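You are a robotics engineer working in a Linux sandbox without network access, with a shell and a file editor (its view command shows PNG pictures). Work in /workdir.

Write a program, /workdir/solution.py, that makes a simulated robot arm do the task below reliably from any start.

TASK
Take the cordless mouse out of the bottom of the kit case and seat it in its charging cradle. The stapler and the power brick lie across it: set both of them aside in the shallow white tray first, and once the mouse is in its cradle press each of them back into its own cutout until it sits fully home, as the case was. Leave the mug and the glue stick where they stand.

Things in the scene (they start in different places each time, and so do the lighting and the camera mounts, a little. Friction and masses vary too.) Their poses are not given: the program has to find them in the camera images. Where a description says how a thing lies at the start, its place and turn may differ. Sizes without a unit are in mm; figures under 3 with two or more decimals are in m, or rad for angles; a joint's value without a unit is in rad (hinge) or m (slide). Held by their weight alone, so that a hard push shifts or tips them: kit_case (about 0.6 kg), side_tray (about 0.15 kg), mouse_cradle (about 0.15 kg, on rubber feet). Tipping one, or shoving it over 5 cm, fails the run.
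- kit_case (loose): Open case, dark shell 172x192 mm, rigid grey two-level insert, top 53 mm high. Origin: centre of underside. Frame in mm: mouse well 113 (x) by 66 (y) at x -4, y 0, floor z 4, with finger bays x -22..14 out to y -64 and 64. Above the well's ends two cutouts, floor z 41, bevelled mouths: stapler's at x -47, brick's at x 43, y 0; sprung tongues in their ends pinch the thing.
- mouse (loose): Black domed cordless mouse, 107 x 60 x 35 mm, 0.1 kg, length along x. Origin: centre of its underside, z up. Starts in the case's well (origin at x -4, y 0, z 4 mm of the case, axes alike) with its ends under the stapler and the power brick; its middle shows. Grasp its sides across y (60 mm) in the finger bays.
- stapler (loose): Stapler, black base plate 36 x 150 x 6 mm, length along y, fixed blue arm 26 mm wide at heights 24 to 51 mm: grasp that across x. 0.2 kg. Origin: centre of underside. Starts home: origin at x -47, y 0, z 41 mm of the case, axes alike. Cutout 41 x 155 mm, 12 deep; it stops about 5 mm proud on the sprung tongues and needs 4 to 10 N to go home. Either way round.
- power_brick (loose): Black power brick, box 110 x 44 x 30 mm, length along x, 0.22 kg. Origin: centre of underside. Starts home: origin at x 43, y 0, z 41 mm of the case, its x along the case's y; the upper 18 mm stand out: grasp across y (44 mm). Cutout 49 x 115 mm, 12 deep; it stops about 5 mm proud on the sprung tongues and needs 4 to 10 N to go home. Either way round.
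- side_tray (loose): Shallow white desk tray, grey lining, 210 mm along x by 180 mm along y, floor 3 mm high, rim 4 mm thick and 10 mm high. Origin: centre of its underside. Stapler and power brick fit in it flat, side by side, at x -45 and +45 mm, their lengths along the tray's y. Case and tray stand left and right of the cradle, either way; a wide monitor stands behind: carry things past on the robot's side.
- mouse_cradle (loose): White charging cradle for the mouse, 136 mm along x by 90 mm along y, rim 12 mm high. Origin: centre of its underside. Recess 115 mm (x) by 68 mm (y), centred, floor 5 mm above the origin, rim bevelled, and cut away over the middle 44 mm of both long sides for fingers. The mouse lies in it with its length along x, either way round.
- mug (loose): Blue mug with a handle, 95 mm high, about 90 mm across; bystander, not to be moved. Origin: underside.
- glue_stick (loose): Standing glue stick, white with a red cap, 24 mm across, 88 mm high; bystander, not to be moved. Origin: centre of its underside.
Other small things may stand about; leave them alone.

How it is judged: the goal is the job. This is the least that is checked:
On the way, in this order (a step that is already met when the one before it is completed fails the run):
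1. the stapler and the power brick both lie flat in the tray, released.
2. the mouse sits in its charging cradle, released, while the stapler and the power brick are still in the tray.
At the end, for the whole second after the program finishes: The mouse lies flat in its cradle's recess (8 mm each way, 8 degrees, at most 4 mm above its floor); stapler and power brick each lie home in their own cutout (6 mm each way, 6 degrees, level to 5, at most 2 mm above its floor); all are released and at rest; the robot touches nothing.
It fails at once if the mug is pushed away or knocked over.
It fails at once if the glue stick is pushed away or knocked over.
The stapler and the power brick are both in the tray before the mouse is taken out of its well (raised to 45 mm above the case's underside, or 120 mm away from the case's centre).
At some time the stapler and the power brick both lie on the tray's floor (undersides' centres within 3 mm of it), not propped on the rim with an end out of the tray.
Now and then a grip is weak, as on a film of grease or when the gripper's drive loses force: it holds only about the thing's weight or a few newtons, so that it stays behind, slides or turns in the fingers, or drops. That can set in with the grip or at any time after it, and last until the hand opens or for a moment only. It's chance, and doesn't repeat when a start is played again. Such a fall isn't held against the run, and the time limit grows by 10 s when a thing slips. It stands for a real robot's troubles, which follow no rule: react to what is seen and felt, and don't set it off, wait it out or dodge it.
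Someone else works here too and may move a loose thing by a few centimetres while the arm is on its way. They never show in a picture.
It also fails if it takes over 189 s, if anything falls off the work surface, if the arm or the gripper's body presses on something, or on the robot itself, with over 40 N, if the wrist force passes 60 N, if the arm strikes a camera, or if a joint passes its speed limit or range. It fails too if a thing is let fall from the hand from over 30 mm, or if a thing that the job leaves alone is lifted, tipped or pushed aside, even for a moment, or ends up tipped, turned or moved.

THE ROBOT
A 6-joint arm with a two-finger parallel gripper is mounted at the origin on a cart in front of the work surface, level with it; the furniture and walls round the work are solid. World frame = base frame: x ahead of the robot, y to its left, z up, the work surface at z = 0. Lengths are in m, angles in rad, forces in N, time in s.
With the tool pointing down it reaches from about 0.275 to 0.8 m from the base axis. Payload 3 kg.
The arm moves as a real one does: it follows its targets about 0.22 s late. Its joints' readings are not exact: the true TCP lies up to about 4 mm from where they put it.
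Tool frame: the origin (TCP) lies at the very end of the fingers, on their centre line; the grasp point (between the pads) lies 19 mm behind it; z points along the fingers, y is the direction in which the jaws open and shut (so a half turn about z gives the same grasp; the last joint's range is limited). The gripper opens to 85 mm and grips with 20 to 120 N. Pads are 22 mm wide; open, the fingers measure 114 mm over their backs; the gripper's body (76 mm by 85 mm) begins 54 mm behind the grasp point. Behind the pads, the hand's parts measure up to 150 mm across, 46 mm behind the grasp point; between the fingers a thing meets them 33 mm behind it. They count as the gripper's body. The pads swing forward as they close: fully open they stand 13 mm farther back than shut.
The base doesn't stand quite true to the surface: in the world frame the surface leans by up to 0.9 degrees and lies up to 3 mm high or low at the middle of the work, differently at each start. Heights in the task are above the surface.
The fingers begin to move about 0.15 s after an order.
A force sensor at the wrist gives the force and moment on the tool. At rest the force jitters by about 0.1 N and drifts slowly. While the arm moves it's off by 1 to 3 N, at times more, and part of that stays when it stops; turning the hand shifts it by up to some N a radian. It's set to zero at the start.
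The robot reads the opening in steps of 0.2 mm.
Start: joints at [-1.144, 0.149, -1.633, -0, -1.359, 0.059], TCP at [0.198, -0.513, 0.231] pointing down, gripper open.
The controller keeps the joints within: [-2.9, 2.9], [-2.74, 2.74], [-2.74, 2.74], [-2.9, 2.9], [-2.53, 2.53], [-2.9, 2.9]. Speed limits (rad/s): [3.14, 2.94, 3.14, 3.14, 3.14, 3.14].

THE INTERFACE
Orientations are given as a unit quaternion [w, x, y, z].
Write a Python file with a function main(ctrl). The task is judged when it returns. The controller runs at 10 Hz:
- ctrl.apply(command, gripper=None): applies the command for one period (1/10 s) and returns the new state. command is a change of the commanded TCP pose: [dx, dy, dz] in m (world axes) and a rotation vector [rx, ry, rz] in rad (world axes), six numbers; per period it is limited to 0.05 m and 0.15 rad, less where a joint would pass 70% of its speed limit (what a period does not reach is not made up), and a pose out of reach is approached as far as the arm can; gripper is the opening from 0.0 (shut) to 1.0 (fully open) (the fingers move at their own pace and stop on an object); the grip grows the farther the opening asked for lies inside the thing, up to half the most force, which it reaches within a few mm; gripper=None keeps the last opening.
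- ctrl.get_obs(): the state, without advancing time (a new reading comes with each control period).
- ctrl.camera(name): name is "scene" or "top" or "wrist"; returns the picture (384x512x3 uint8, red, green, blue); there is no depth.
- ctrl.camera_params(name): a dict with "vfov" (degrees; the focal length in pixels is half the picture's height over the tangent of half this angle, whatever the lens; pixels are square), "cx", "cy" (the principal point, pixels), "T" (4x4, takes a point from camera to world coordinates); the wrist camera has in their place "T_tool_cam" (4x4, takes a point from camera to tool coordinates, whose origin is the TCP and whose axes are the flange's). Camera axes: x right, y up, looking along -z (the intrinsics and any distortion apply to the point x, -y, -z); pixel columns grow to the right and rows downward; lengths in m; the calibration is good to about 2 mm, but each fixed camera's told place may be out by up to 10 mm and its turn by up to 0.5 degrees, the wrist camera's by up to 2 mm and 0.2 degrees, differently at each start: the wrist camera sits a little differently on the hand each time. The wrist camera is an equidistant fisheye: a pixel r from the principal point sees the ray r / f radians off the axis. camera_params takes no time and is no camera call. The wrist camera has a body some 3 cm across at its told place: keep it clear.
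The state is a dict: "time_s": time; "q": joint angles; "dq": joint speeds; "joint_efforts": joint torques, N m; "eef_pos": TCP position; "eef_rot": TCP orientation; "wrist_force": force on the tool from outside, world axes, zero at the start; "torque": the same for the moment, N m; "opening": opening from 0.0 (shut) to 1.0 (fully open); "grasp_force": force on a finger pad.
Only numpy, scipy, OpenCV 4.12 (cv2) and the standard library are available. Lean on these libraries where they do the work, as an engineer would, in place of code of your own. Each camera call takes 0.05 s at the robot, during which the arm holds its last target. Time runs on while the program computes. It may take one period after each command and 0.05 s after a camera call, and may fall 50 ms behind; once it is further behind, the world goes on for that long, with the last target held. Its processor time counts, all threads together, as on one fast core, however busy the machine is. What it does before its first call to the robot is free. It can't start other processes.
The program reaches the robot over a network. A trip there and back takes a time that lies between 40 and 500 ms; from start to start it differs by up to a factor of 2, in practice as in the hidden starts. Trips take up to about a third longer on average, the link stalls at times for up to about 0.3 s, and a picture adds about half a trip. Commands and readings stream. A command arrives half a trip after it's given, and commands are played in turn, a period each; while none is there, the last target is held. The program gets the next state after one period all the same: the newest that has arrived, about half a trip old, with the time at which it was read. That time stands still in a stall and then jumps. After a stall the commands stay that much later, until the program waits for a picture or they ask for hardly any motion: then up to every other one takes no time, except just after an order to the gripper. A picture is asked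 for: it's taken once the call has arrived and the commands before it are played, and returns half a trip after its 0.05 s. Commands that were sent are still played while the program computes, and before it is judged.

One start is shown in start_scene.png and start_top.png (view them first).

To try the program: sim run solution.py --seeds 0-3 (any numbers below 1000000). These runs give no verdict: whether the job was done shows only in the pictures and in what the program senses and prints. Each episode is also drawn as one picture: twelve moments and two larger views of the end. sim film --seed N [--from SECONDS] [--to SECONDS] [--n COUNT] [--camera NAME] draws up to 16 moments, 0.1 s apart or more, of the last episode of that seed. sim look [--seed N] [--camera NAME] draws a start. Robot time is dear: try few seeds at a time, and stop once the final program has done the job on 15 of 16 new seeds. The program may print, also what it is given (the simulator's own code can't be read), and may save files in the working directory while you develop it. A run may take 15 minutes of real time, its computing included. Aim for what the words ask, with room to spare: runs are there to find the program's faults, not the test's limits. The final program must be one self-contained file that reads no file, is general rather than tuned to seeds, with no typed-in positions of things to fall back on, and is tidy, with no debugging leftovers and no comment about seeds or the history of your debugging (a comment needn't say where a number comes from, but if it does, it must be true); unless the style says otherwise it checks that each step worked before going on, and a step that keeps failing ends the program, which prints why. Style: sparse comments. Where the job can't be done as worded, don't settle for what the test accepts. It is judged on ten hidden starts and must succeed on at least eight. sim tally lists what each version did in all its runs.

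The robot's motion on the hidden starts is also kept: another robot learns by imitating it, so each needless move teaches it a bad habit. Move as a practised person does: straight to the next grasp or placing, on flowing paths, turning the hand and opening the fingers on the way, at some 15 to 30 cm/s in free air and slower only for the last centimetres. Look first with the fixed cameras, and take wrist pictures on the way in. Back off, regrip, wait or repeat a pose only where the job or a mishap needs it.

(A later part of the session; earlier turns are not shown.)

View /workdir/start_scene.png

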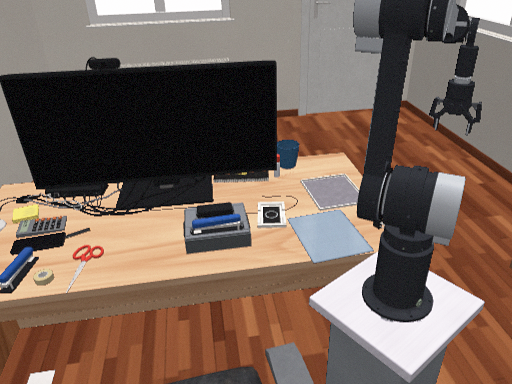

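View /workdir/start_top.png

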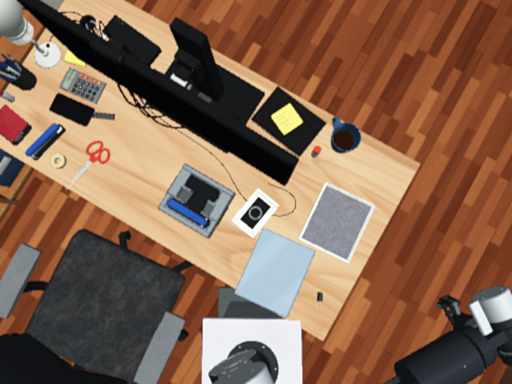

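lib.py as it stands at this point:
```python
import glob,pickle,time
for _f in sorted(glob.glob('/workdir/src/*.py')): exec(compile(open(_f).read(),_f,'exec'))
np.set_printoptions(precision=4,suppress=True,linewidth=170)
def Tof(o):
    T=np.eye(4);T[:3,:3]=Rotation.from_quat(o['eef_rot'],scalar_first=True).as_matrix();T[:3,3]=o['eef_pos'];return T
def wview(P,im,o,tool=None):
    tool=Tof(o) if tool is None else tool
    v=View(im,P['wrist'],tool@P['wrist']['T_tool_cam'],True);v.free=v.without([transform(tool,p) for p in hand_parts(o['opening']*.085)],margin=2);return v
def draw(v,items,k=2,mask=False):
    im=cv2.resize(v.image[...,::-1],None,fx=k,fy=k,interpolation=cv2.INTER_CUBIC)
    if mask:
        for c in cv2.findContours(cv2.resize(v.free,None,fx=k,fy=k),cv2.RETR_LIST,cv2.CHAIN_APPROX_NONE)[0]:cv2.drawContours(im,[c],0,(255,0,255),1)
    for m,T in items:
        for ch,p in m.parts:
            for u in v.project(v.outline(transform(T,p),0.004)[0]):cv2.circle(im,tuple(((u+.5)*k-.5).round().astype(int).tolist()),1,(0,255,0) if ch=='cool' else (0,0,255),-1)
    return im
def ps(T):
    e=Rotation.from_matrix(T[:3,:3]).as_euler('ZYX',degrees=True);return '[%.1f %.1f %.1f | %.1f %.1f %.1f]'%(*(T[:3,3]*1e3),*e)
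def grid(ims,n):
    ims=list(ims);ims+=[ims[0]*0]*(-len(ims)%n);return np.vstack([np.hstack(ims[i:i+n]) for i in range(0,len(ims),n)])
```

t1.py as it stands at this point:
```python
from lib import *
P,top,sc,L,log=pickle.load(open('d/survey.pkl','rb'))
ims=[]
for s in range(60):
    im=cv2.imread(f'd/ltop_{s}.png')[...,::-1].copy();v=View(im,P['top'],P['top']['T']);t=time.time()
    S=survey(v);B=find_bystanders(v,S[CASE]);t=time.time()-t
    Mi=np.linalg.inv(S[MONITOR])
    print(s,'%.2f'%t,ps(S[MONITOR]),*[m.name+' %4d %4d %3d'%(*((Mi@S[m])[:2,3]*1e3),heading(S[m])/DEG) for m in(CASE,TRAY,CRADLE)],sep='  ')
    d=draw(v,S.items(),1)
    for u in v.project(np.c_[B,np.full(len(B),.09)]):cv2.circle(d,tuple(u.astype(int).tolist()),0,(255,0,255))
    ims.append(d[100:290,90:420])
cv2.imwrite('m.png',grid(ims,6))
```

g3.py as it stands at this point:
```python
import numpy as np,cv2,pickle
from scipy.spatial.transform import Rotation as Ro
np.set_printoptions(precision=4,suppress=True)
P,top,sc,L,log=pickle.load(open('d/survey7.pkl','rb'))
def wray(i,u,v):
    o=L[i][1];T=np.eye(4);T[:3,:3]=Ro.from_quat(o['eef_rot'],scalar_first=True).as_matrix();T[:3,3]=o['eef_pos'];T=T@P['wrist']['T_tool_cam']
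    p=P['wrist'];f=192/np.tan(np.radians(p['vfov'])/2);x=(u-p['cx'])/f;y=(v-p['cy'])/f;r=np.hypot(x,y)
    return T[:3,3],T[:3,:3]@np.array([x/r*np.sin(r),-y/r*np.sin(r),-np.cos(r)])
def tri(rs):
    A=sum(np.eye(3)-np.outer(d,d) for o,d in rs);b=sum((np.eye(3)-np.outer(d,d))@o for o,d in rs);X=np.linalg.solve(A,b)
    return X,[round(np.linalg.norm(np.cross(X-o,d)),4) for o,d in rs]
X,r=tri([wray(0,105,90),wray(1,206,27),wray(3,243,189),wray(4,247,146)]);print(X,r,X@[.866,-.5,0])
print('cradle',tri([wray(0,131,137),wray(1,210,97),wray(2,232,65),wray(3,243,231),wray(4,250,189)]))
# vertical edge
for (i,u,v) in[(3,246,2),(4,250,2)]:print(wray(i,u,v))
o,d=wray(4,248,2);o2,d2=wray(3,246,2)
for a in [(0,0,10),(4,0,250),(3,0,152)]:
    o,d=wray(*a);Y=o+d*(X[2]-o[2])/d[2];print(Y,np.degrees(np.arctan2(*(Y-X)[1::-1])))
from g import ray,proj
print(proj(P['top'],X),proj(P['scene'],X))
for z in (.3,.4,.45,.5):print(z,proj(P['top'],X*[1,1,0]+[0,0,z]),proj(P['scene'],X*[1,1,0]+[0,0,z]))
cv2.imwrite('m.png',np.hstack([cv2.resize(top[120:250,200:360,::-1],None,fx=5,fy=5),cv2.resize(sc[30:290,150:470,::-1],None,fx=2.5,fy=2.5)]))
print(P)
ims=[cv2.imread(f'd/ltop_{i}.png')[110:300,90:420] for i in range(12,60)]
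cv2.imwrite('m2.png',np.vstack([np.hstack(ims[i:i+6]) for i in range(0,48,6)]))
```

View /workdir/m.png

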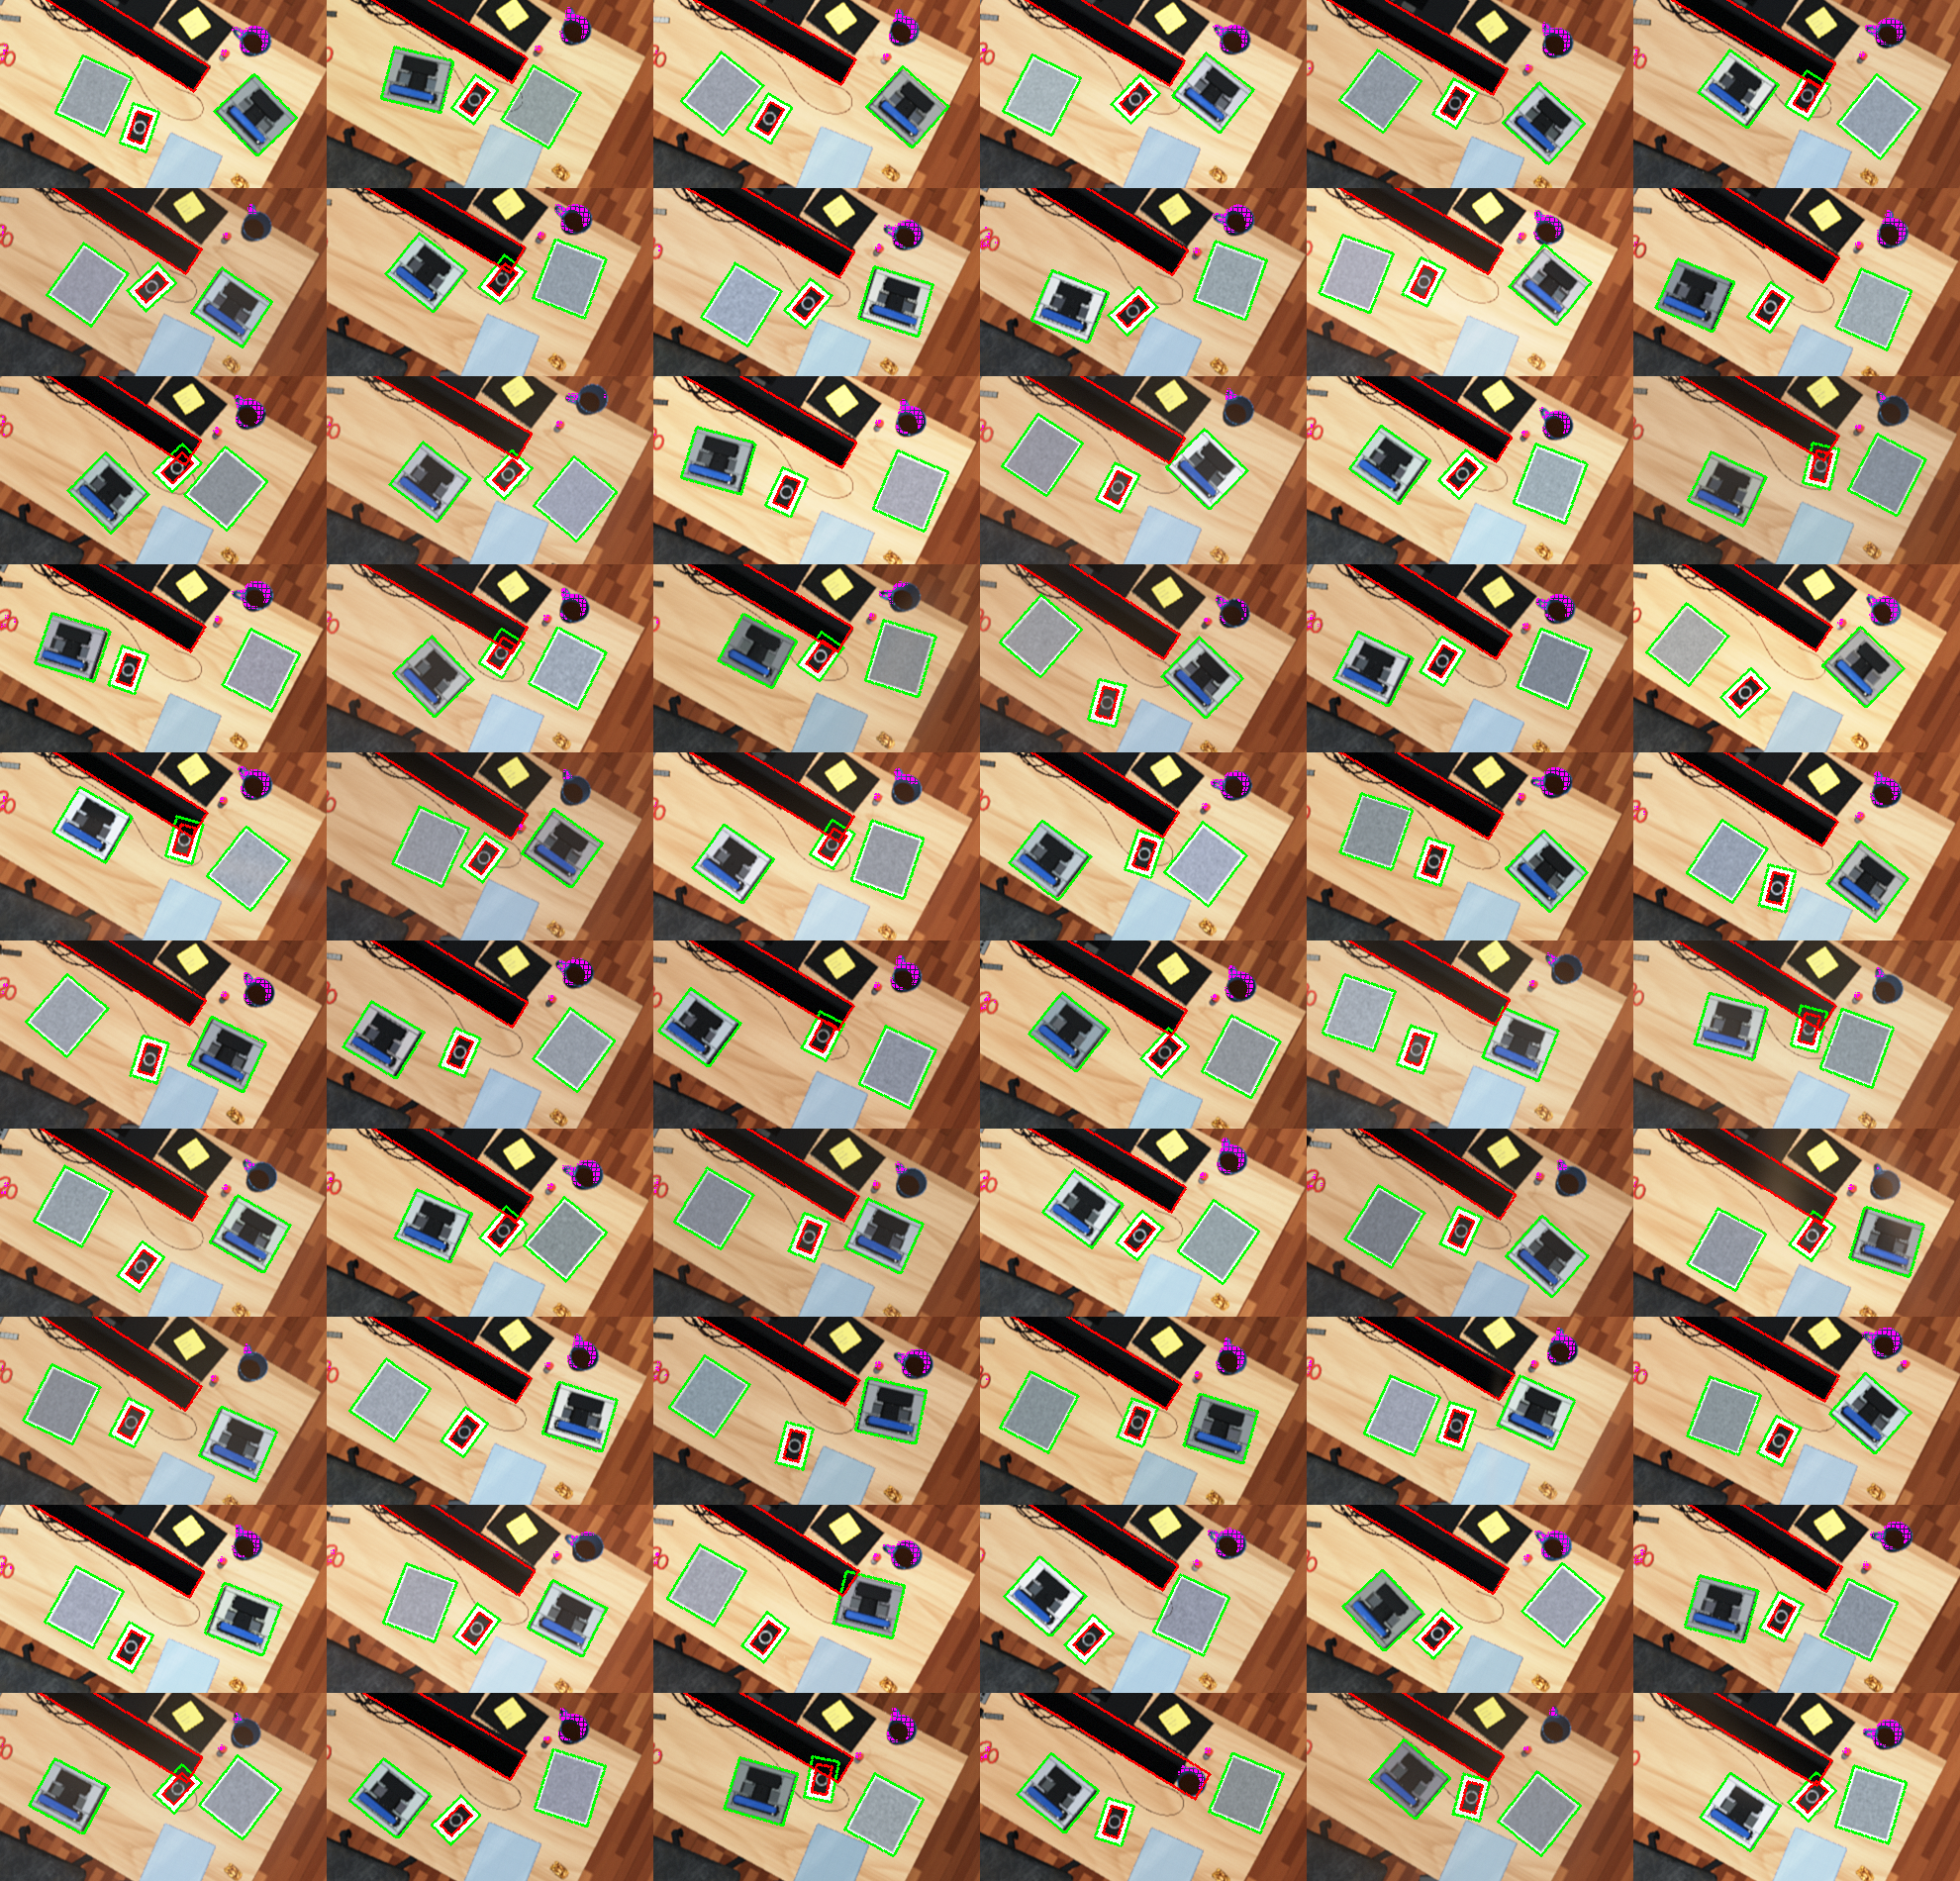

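```bash
cd /workdir; cat > t2.py <<'E'
from lib import *
ims=[]
for f,sel in (('survey',[(0,CASE),(1,CASE),(2,CASE),(3,CASE),(4,CASE),(5,CRADLE),(6,CRADLE),(7,TRAY),(8,TRAY),(9,TRAY)]),('survey7',[(0,CRADLE),(1,CRADLE),(0,TRAY),(2,CASE),(4,CASE),(3,CRADLE)])):
  P,top,sc,L,log=pickle.load(open(f'd/{f}.pkl','rb'))
  S=survey(View(top,P['top'],P['top']['T']));print({m.name:ps(T) for m,T in S.items()})
  for i,m in sel:
    t=time.time();v=wview(P,*L[i]);t1=time.time()
    s,T=v.search(m,S[m][:3,3],0.06,heading(S[m])+np.arange(-12,13,3)*DEG,0.003)[0];t2=time.time()
    T,q=v.fit(m,T,(10,10,6,.6,.6,5));print(i,m.name,'%.2f %.2f'%(s,q),ps(T),'%.3f %.3f %.3f'%(t1-t,t2-t1,time.time()-t2))
    if (f,i) in[('survey',k) for k in(1,3,6,8,9)]+[('survey7',1)]:ims.append(draw(v,[(m,T)]+([(k,T@IN_CASE[k]) for k in(STAPLER,BRICK)] if m is CASE else []),mask=True)[100:,:])
cv2.imwrite('m.png',grid(ims,2))
im=cv2.imread('d/ltop_41.png');print(im[110+25:110+75:4,90+240:90+275:4][...,::-1].reshape(13,-1))
cv2.imwrite('m2.png',np.hstack([cv2.resize(L[i][0][:200,100:330,::-1],None,fx=3,fy=3,interpolation=cv2.INTER_CUBIC) for i in(0,1,3)]))
E
OMP_NUM_THREADS=1 python3 t2.py
```

View /workdir/m.png

```text
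{'kit case': '[505.2 -309.6 -0.0 | -47.6 -0.0 0.0]', 'tray': '[572.6 218.4 0.0 | -24.9 -0.0 0.0]', 'cradle': '[465.0 65.7 0.0 | -18.4 0.0 -0.0]', 'monitor': '[574.1 -105.4 113.0 | -32.2 -0.0 0.0]'}
0 kit case 0.77 0.86 [502.8 -306.2 -4.2 | -46.2 -0.0 0.0] 0.004 0.010 0.006
1 kit case 0.64 0.84 [501.8 -306.3 -2.9 | -46.1 0.0 0.1] 0.004 0.010 0.006
2 kit case 0.69 0.86 [501.7 -306.0 -3.0 | -46.1 -0.0 0.1] 0.003 0.010 0.007
3 kit case 0.67 1.00 [501.3 -305.9 -2.6 | -46.1 0.3 -0.0] 0.003 0.010 0.006
4 kit case 0.70 0.86 [501.5 -307.2 -2.7 | -46.2 0.0 0.0] 0.004 0.010 0.006
5 cradle 0.85 0.56 [458.3 65.4 4.6 | -17.2 0.2 0.1] 0.003 0.017 0.007
6 cradle 0.62 0.49 [457.6 65.4 4.3 | -17.4 -0.1 0.1] 0.002 0.017 0.007
7 tray 0.68 1.00 [562.8 218.9 4.1 | -24.3 -0.0 0.3] 0.003 0.018 0.006
8 tray 0.65 1.00 [562.8 218.9 4.1 | -24.3 -0.0 0.3] 0.003 0.019 0.006
9 tray 0.66 1.00 [562.8 218.9 4.0 | -24.3 -0.0 0.2] 0.004 0.018 0.007
{'kit case': '[578.9 154.3 -0.0 | -38.8 -0.0 0.0]', 'tray': '[555.4 -313.3 0.0 | -22.1 -0.0 -0.0]', 'cradle': '[556.3 -91.1 0.0 | -38.7 0.0 0.0]', 'monitor': '[567.4 -108.2 113.0 | -31.4 -0.0 0.0]'}
0 cradle 0.89 0.78 [555.6 -86.7 2.6 | -38.0 0.0 0.0] 0.004 0.019 0.007
1 cradle 0.90 0.60 [556.6 -87.5 1.9 | -37.9 0.2 0.1] 0.003 0.017 0.007
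0 tray 0.89 1.00 [554.7 -309.1 -3.1 | -22.1 0.2 0.3] 0.002 0.017 0.006
2 kit case 0.71 0.74 [580.9 158.0 1.2 | -38.8 0.2 0.4] 0.002 0.010 0.005
4 kit case 0.38 1.00 [578.8 157.0 1.4 | -38.6 0.0 0.3] 0.003 0.009 0.005
3 cradle 0.80 0.94 [554.2 -86.9 7.9 | -38.2 0.1 0.2] 0.002 0.016 0.006
[[225 178 128 183 145 111 202 160 124 224 177 128 201 152 108 170 109  70 163 103  66 131  77  51 128  75  48]
 [241 212 164  66  74  91  92 126 166 224 175 122 221 172 123 219 171 124 179 129  90 134  79  51 129  75  50]
 [240 212 166  73  94 127  95 116 149  94  97 113  95  85  82 138 123 119 223 175 127 223 176 127 157 107  75]
 [241 213 166  73  82  99  81  75  77  88  77  74  98  84  79 102  84  80  96  85  87 223 173 124 224 177 129]
 [243 208 170  72  54  46  90  61  42  97  68  47 101  75  58 103  88  84 102  86  82 144 128 121 219 169 123]
 [109  99  93  80  53  36  89  60  42  96  68  50 104  74  54 106  78  62 104  90  84 102 103 113 234 198 150]
 [ 56  61  71  80  53  35  86  60  42  95  68  48 103  74  54 110  80  58 106  91  87 103  96  98 234 198 152]
 [ 49  50  56  80  65  65  85  58  41  94  67  48 101  72  53 105  76  56 104  90  85 191 168 152 238 208 163]
 [215 181 145  58  59  63  85  71  70  91  64  45 102  73  53  99  87  83 153 139 132 238 208 163 235 201 157]
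 [244 224 180 233 197 159 148 124 102 136 119 106 208 177 145 241 210 167 236 204 159 233 199 154 238 210 166]
 [237 204 156 238 205 160 243 221 177 242 219 176 242 219 177 241 216 173 239 212 169 239 212 168 236 205 162]
 [242 210 165 241 213 168 238 208 162 237 204 157 241 216 174 241 216 174 240 215 173 239 214 170 239 212 168]
 [175 182 184 156 158 162 192 165 140 241 210 166 238 209 163 236 204 158 240 215 173 239 212 171 239 215 172]]
```

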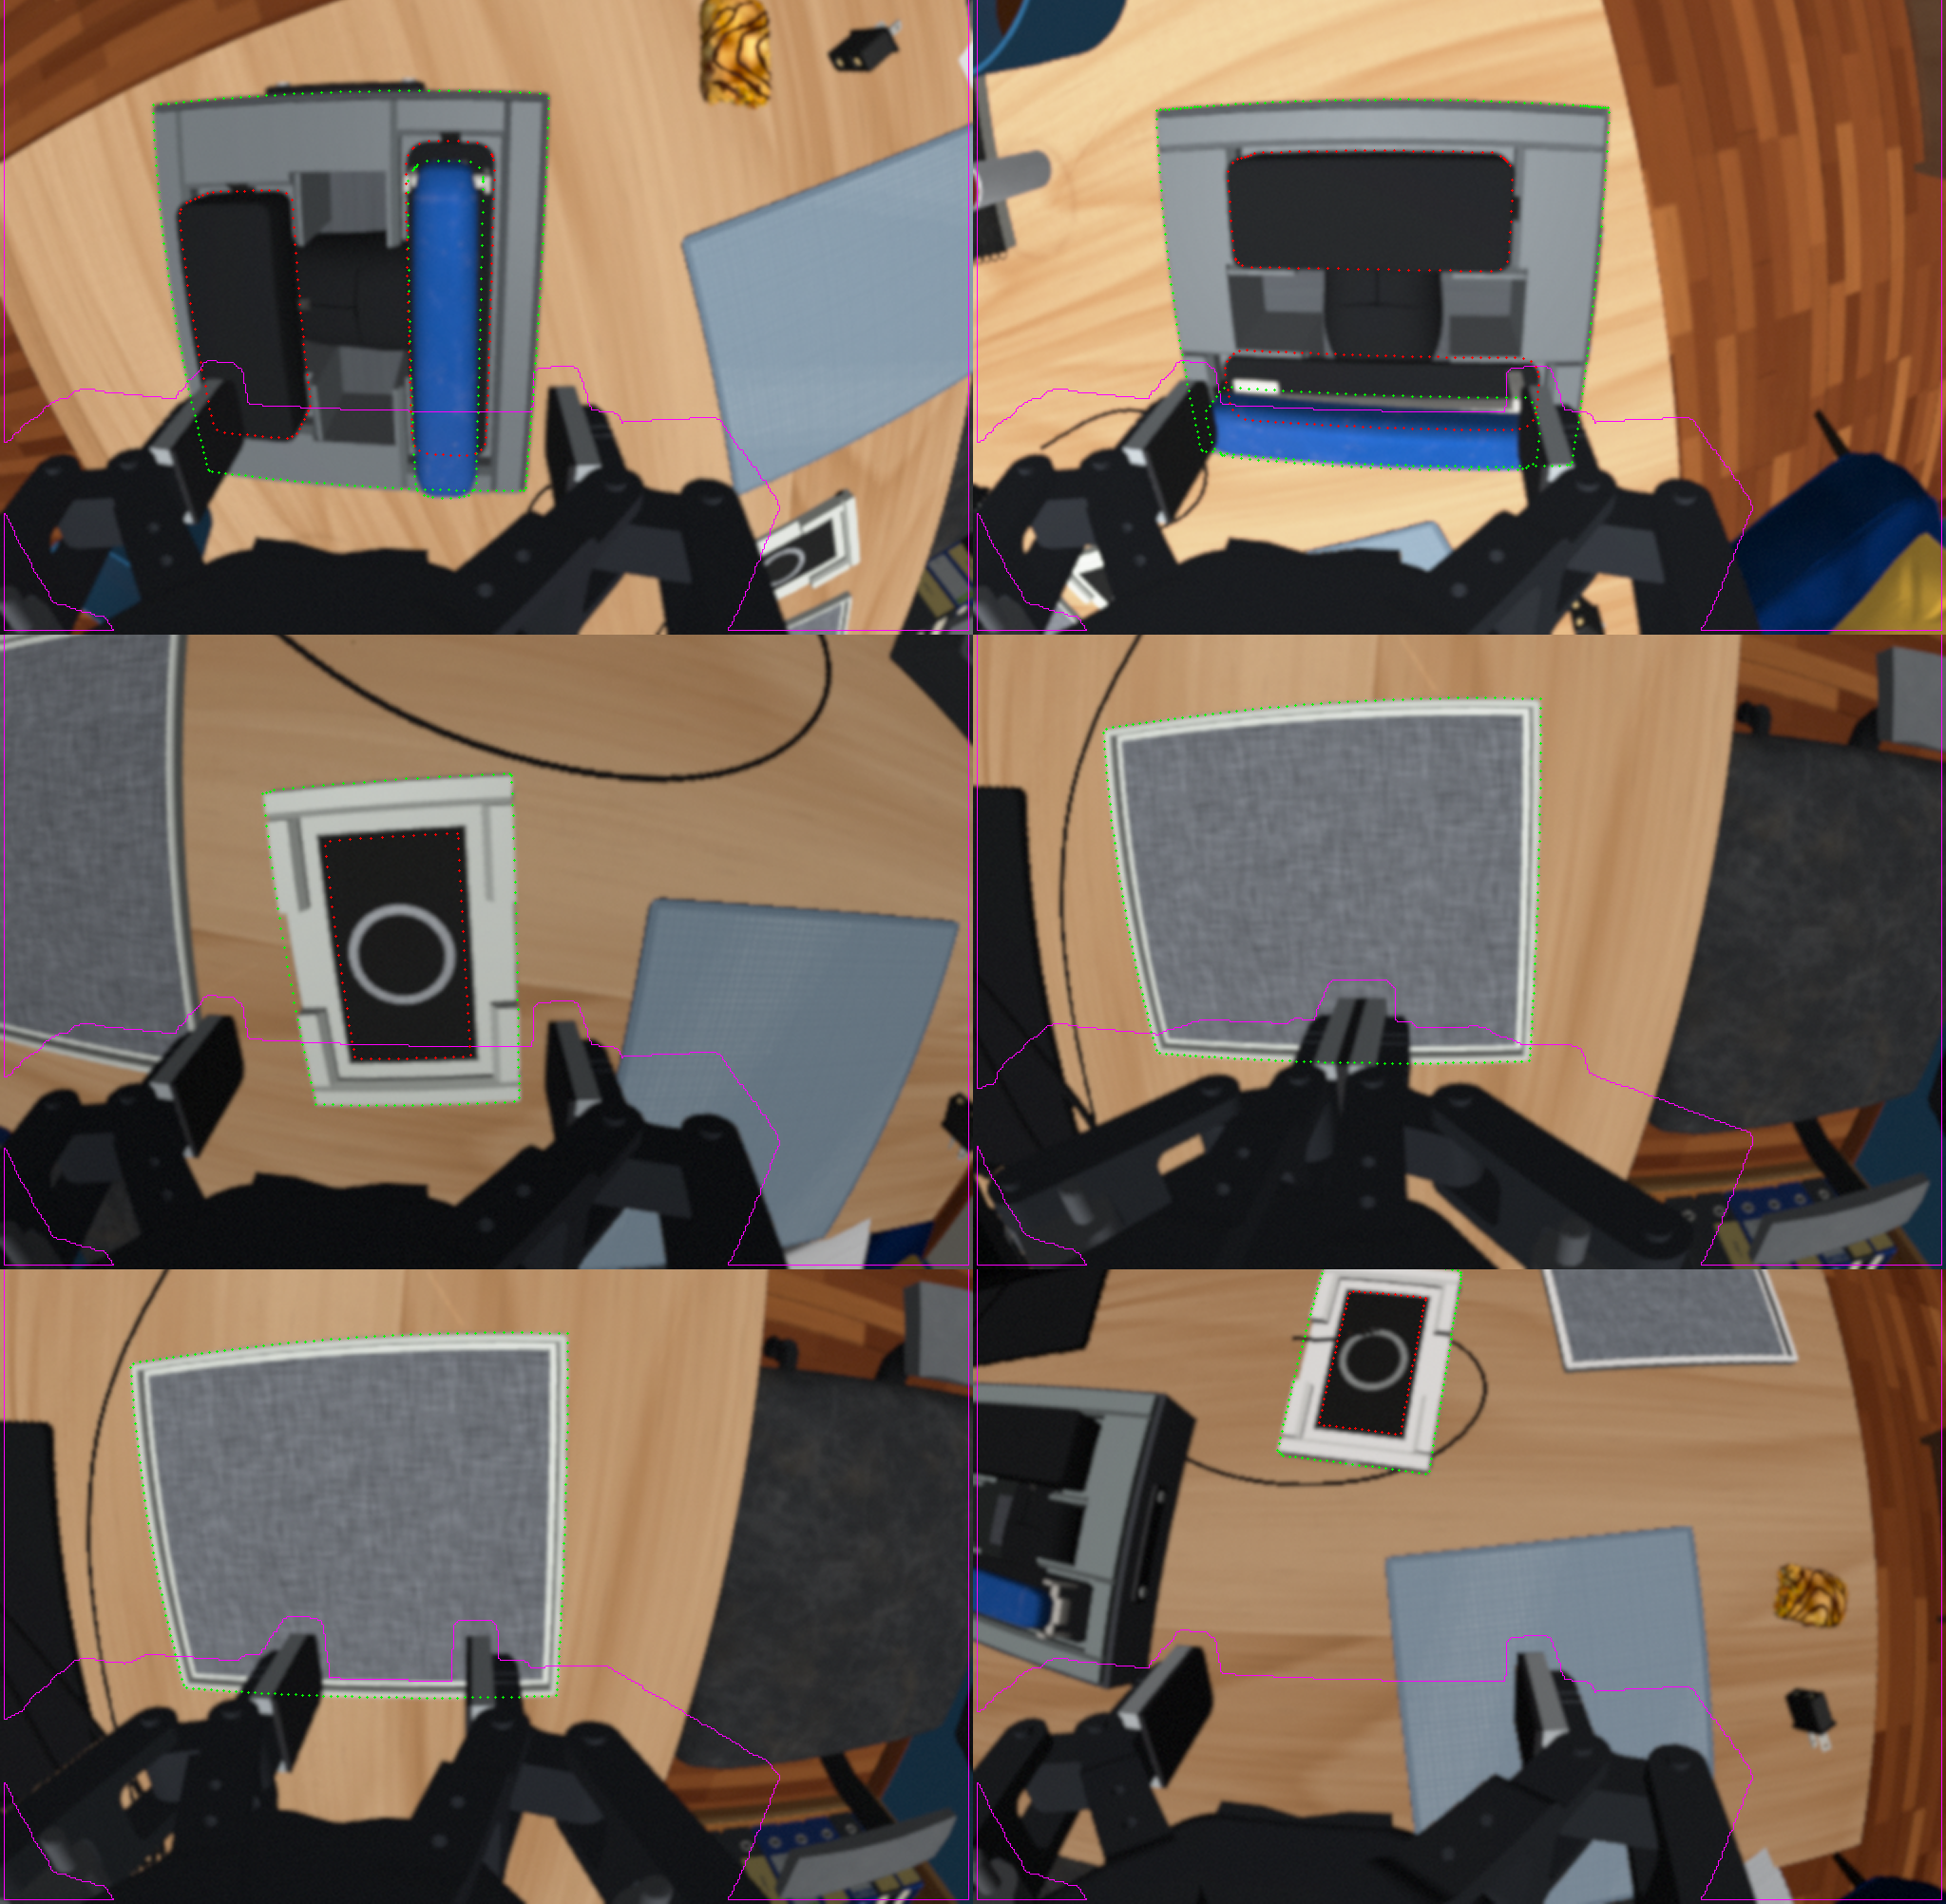

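```bash
cd /workdir; cat > t3.py <<'E'
from lib import *
from scipy.optimize import least_squares
P,top,sc,L,log=pickle.load(open('d/survey.pkl','rb'))
p=P['wrist'];T=p['T_tool_cam'];f=192/np.tan(p['vfov']*DEG/2)
def ray(u,v):
    x=(u-p['cx'])/f;y=(v-p['cy'])/f;r=np.hypot(x,y);return T[:3,:3]@np.array([x/r*np.sin(r),-y/r*np.sin(r),-np.cos(r)])
def hit(u,v,ax,c):
    d=ray(u,v);return (T[:3,3]+d*(c-T[ax,3])/d[ax])*1e3
for u in[(121.8,250.3),(127.9,277.6),(102.4,324.2),(89.4,288.8)]:print(hit(*u,1,-.0425),hit(*u,0,.011))
for u in[(289.2,253.4),(302.5,253.4),(302.5,295),(315,294)]:print(hit(*u,1,.0425),hit(*u,0,.011))
print([l[1]['opening'] for l in L])
ims=[]
for i in(7,9,8):
    im=cv2.resize(L[i][0][220:,:,::-1],None,fx=4,fy=4,interpolation=cv2.INTER_CUBIC);im=(255*(im/255.)**.6).astype(np.uint8);ims.append(im)
cv2.imwrite('m.png',np.vstack(ims))
# monitor corner, cradle pad
P,top,sc,L,log=pickle.load(open('d/survey7.pkl','rb'))
M=Model('m',[('dark',box((0,25),(0,300),(0,200)))],0,[])
V=[wview(P,*L[i]) for i in range(5)]
T0=frame((.5698,-.0991,.1148),-31*DEG)
ims=[]
for it in range(6):
    E=[]
    for v in V:
        near=v.free*(1-v.without([transform(T0,box((-15,40),(-15,180),(-15,150)))],np.ones_like(v.free),1))
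        a=v.edges(M,T0,6 if it<3 else 3,near);E.append([x[a[3]] for x in a[:3]])
    fn=lambda x:np.concatenate([np.sum((v.project(transform(T0@twist(x),e[0]))-e[2])*e[1],1) for v,e in zip(V,E)])
    r=least_squares(fn,np.zeros(6),loss='cauchy',x_scale=.001);T0=T0@twist(r.x);print(ps(T0),np.median(abs(r.fun)))
cv2.imwrite('m2.png',grid([draw(v,[(M,T0)],1) for v in V],3))
E
OMP_NUM_THREADS=1 python3 t3.py
```

View /workdir/m.png

View /workdir/m2.png

```text
[  8.6549 -42.5    -14.1224] [ 11.     -40.3466 -18.2464]
[ -8.8506 -42.5    -13.7943] [ 11.     -27.7994 -42.0194]
[-10.482  -42.5    -51.3048] [ 11.     -26.8731 -72.5574]
[ 10.4614 -42.5    -52.193 ] [ 11.     -41.9928 -52.876 ]
[ 15.2396  42.5    -25.6942] [ 11.     43.651 -18.238]
[ 31.9679  42.5    -55.3121] [ 11.      50.1116 -18.5186]
[ 19.3498  42.5    -62.0847] [ 11.      44.9167 -51.3112]
[ 31.5814  42.5    -77.6698] [ 11.      49.9135 -51.0334]
[0.9997189695550351, 0.9997189695550351, 0.9997189695550351, 0.9997189695550351, 0.9997189695550351, 0.9997189695550351, 0.9997189695550351, 0.9997189695550351, 0.0, 0.49985948477751757]
[567.5 -99.2 112.0 | -31.8 -0.4 1.0] 0.7078101434749907
[567.3 -99.3 112.1 | -31.8 -0.6 0.9] 0.7465117451266502
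[567.2 -99.2 112.3 | -32.0 -0.2 0.7] 0.7501713011036236
[567.2 -99.1 112.6 | -31.7 -0.3 0.9] 0.6313883124327189
[567.2 -99.0 112.7 | -31.7 -0.2 0.8] 0.6637913249317688
[567.2 -99.0 112.7 | -31.7 -0.2 0.9] 0.6667797918625726
```

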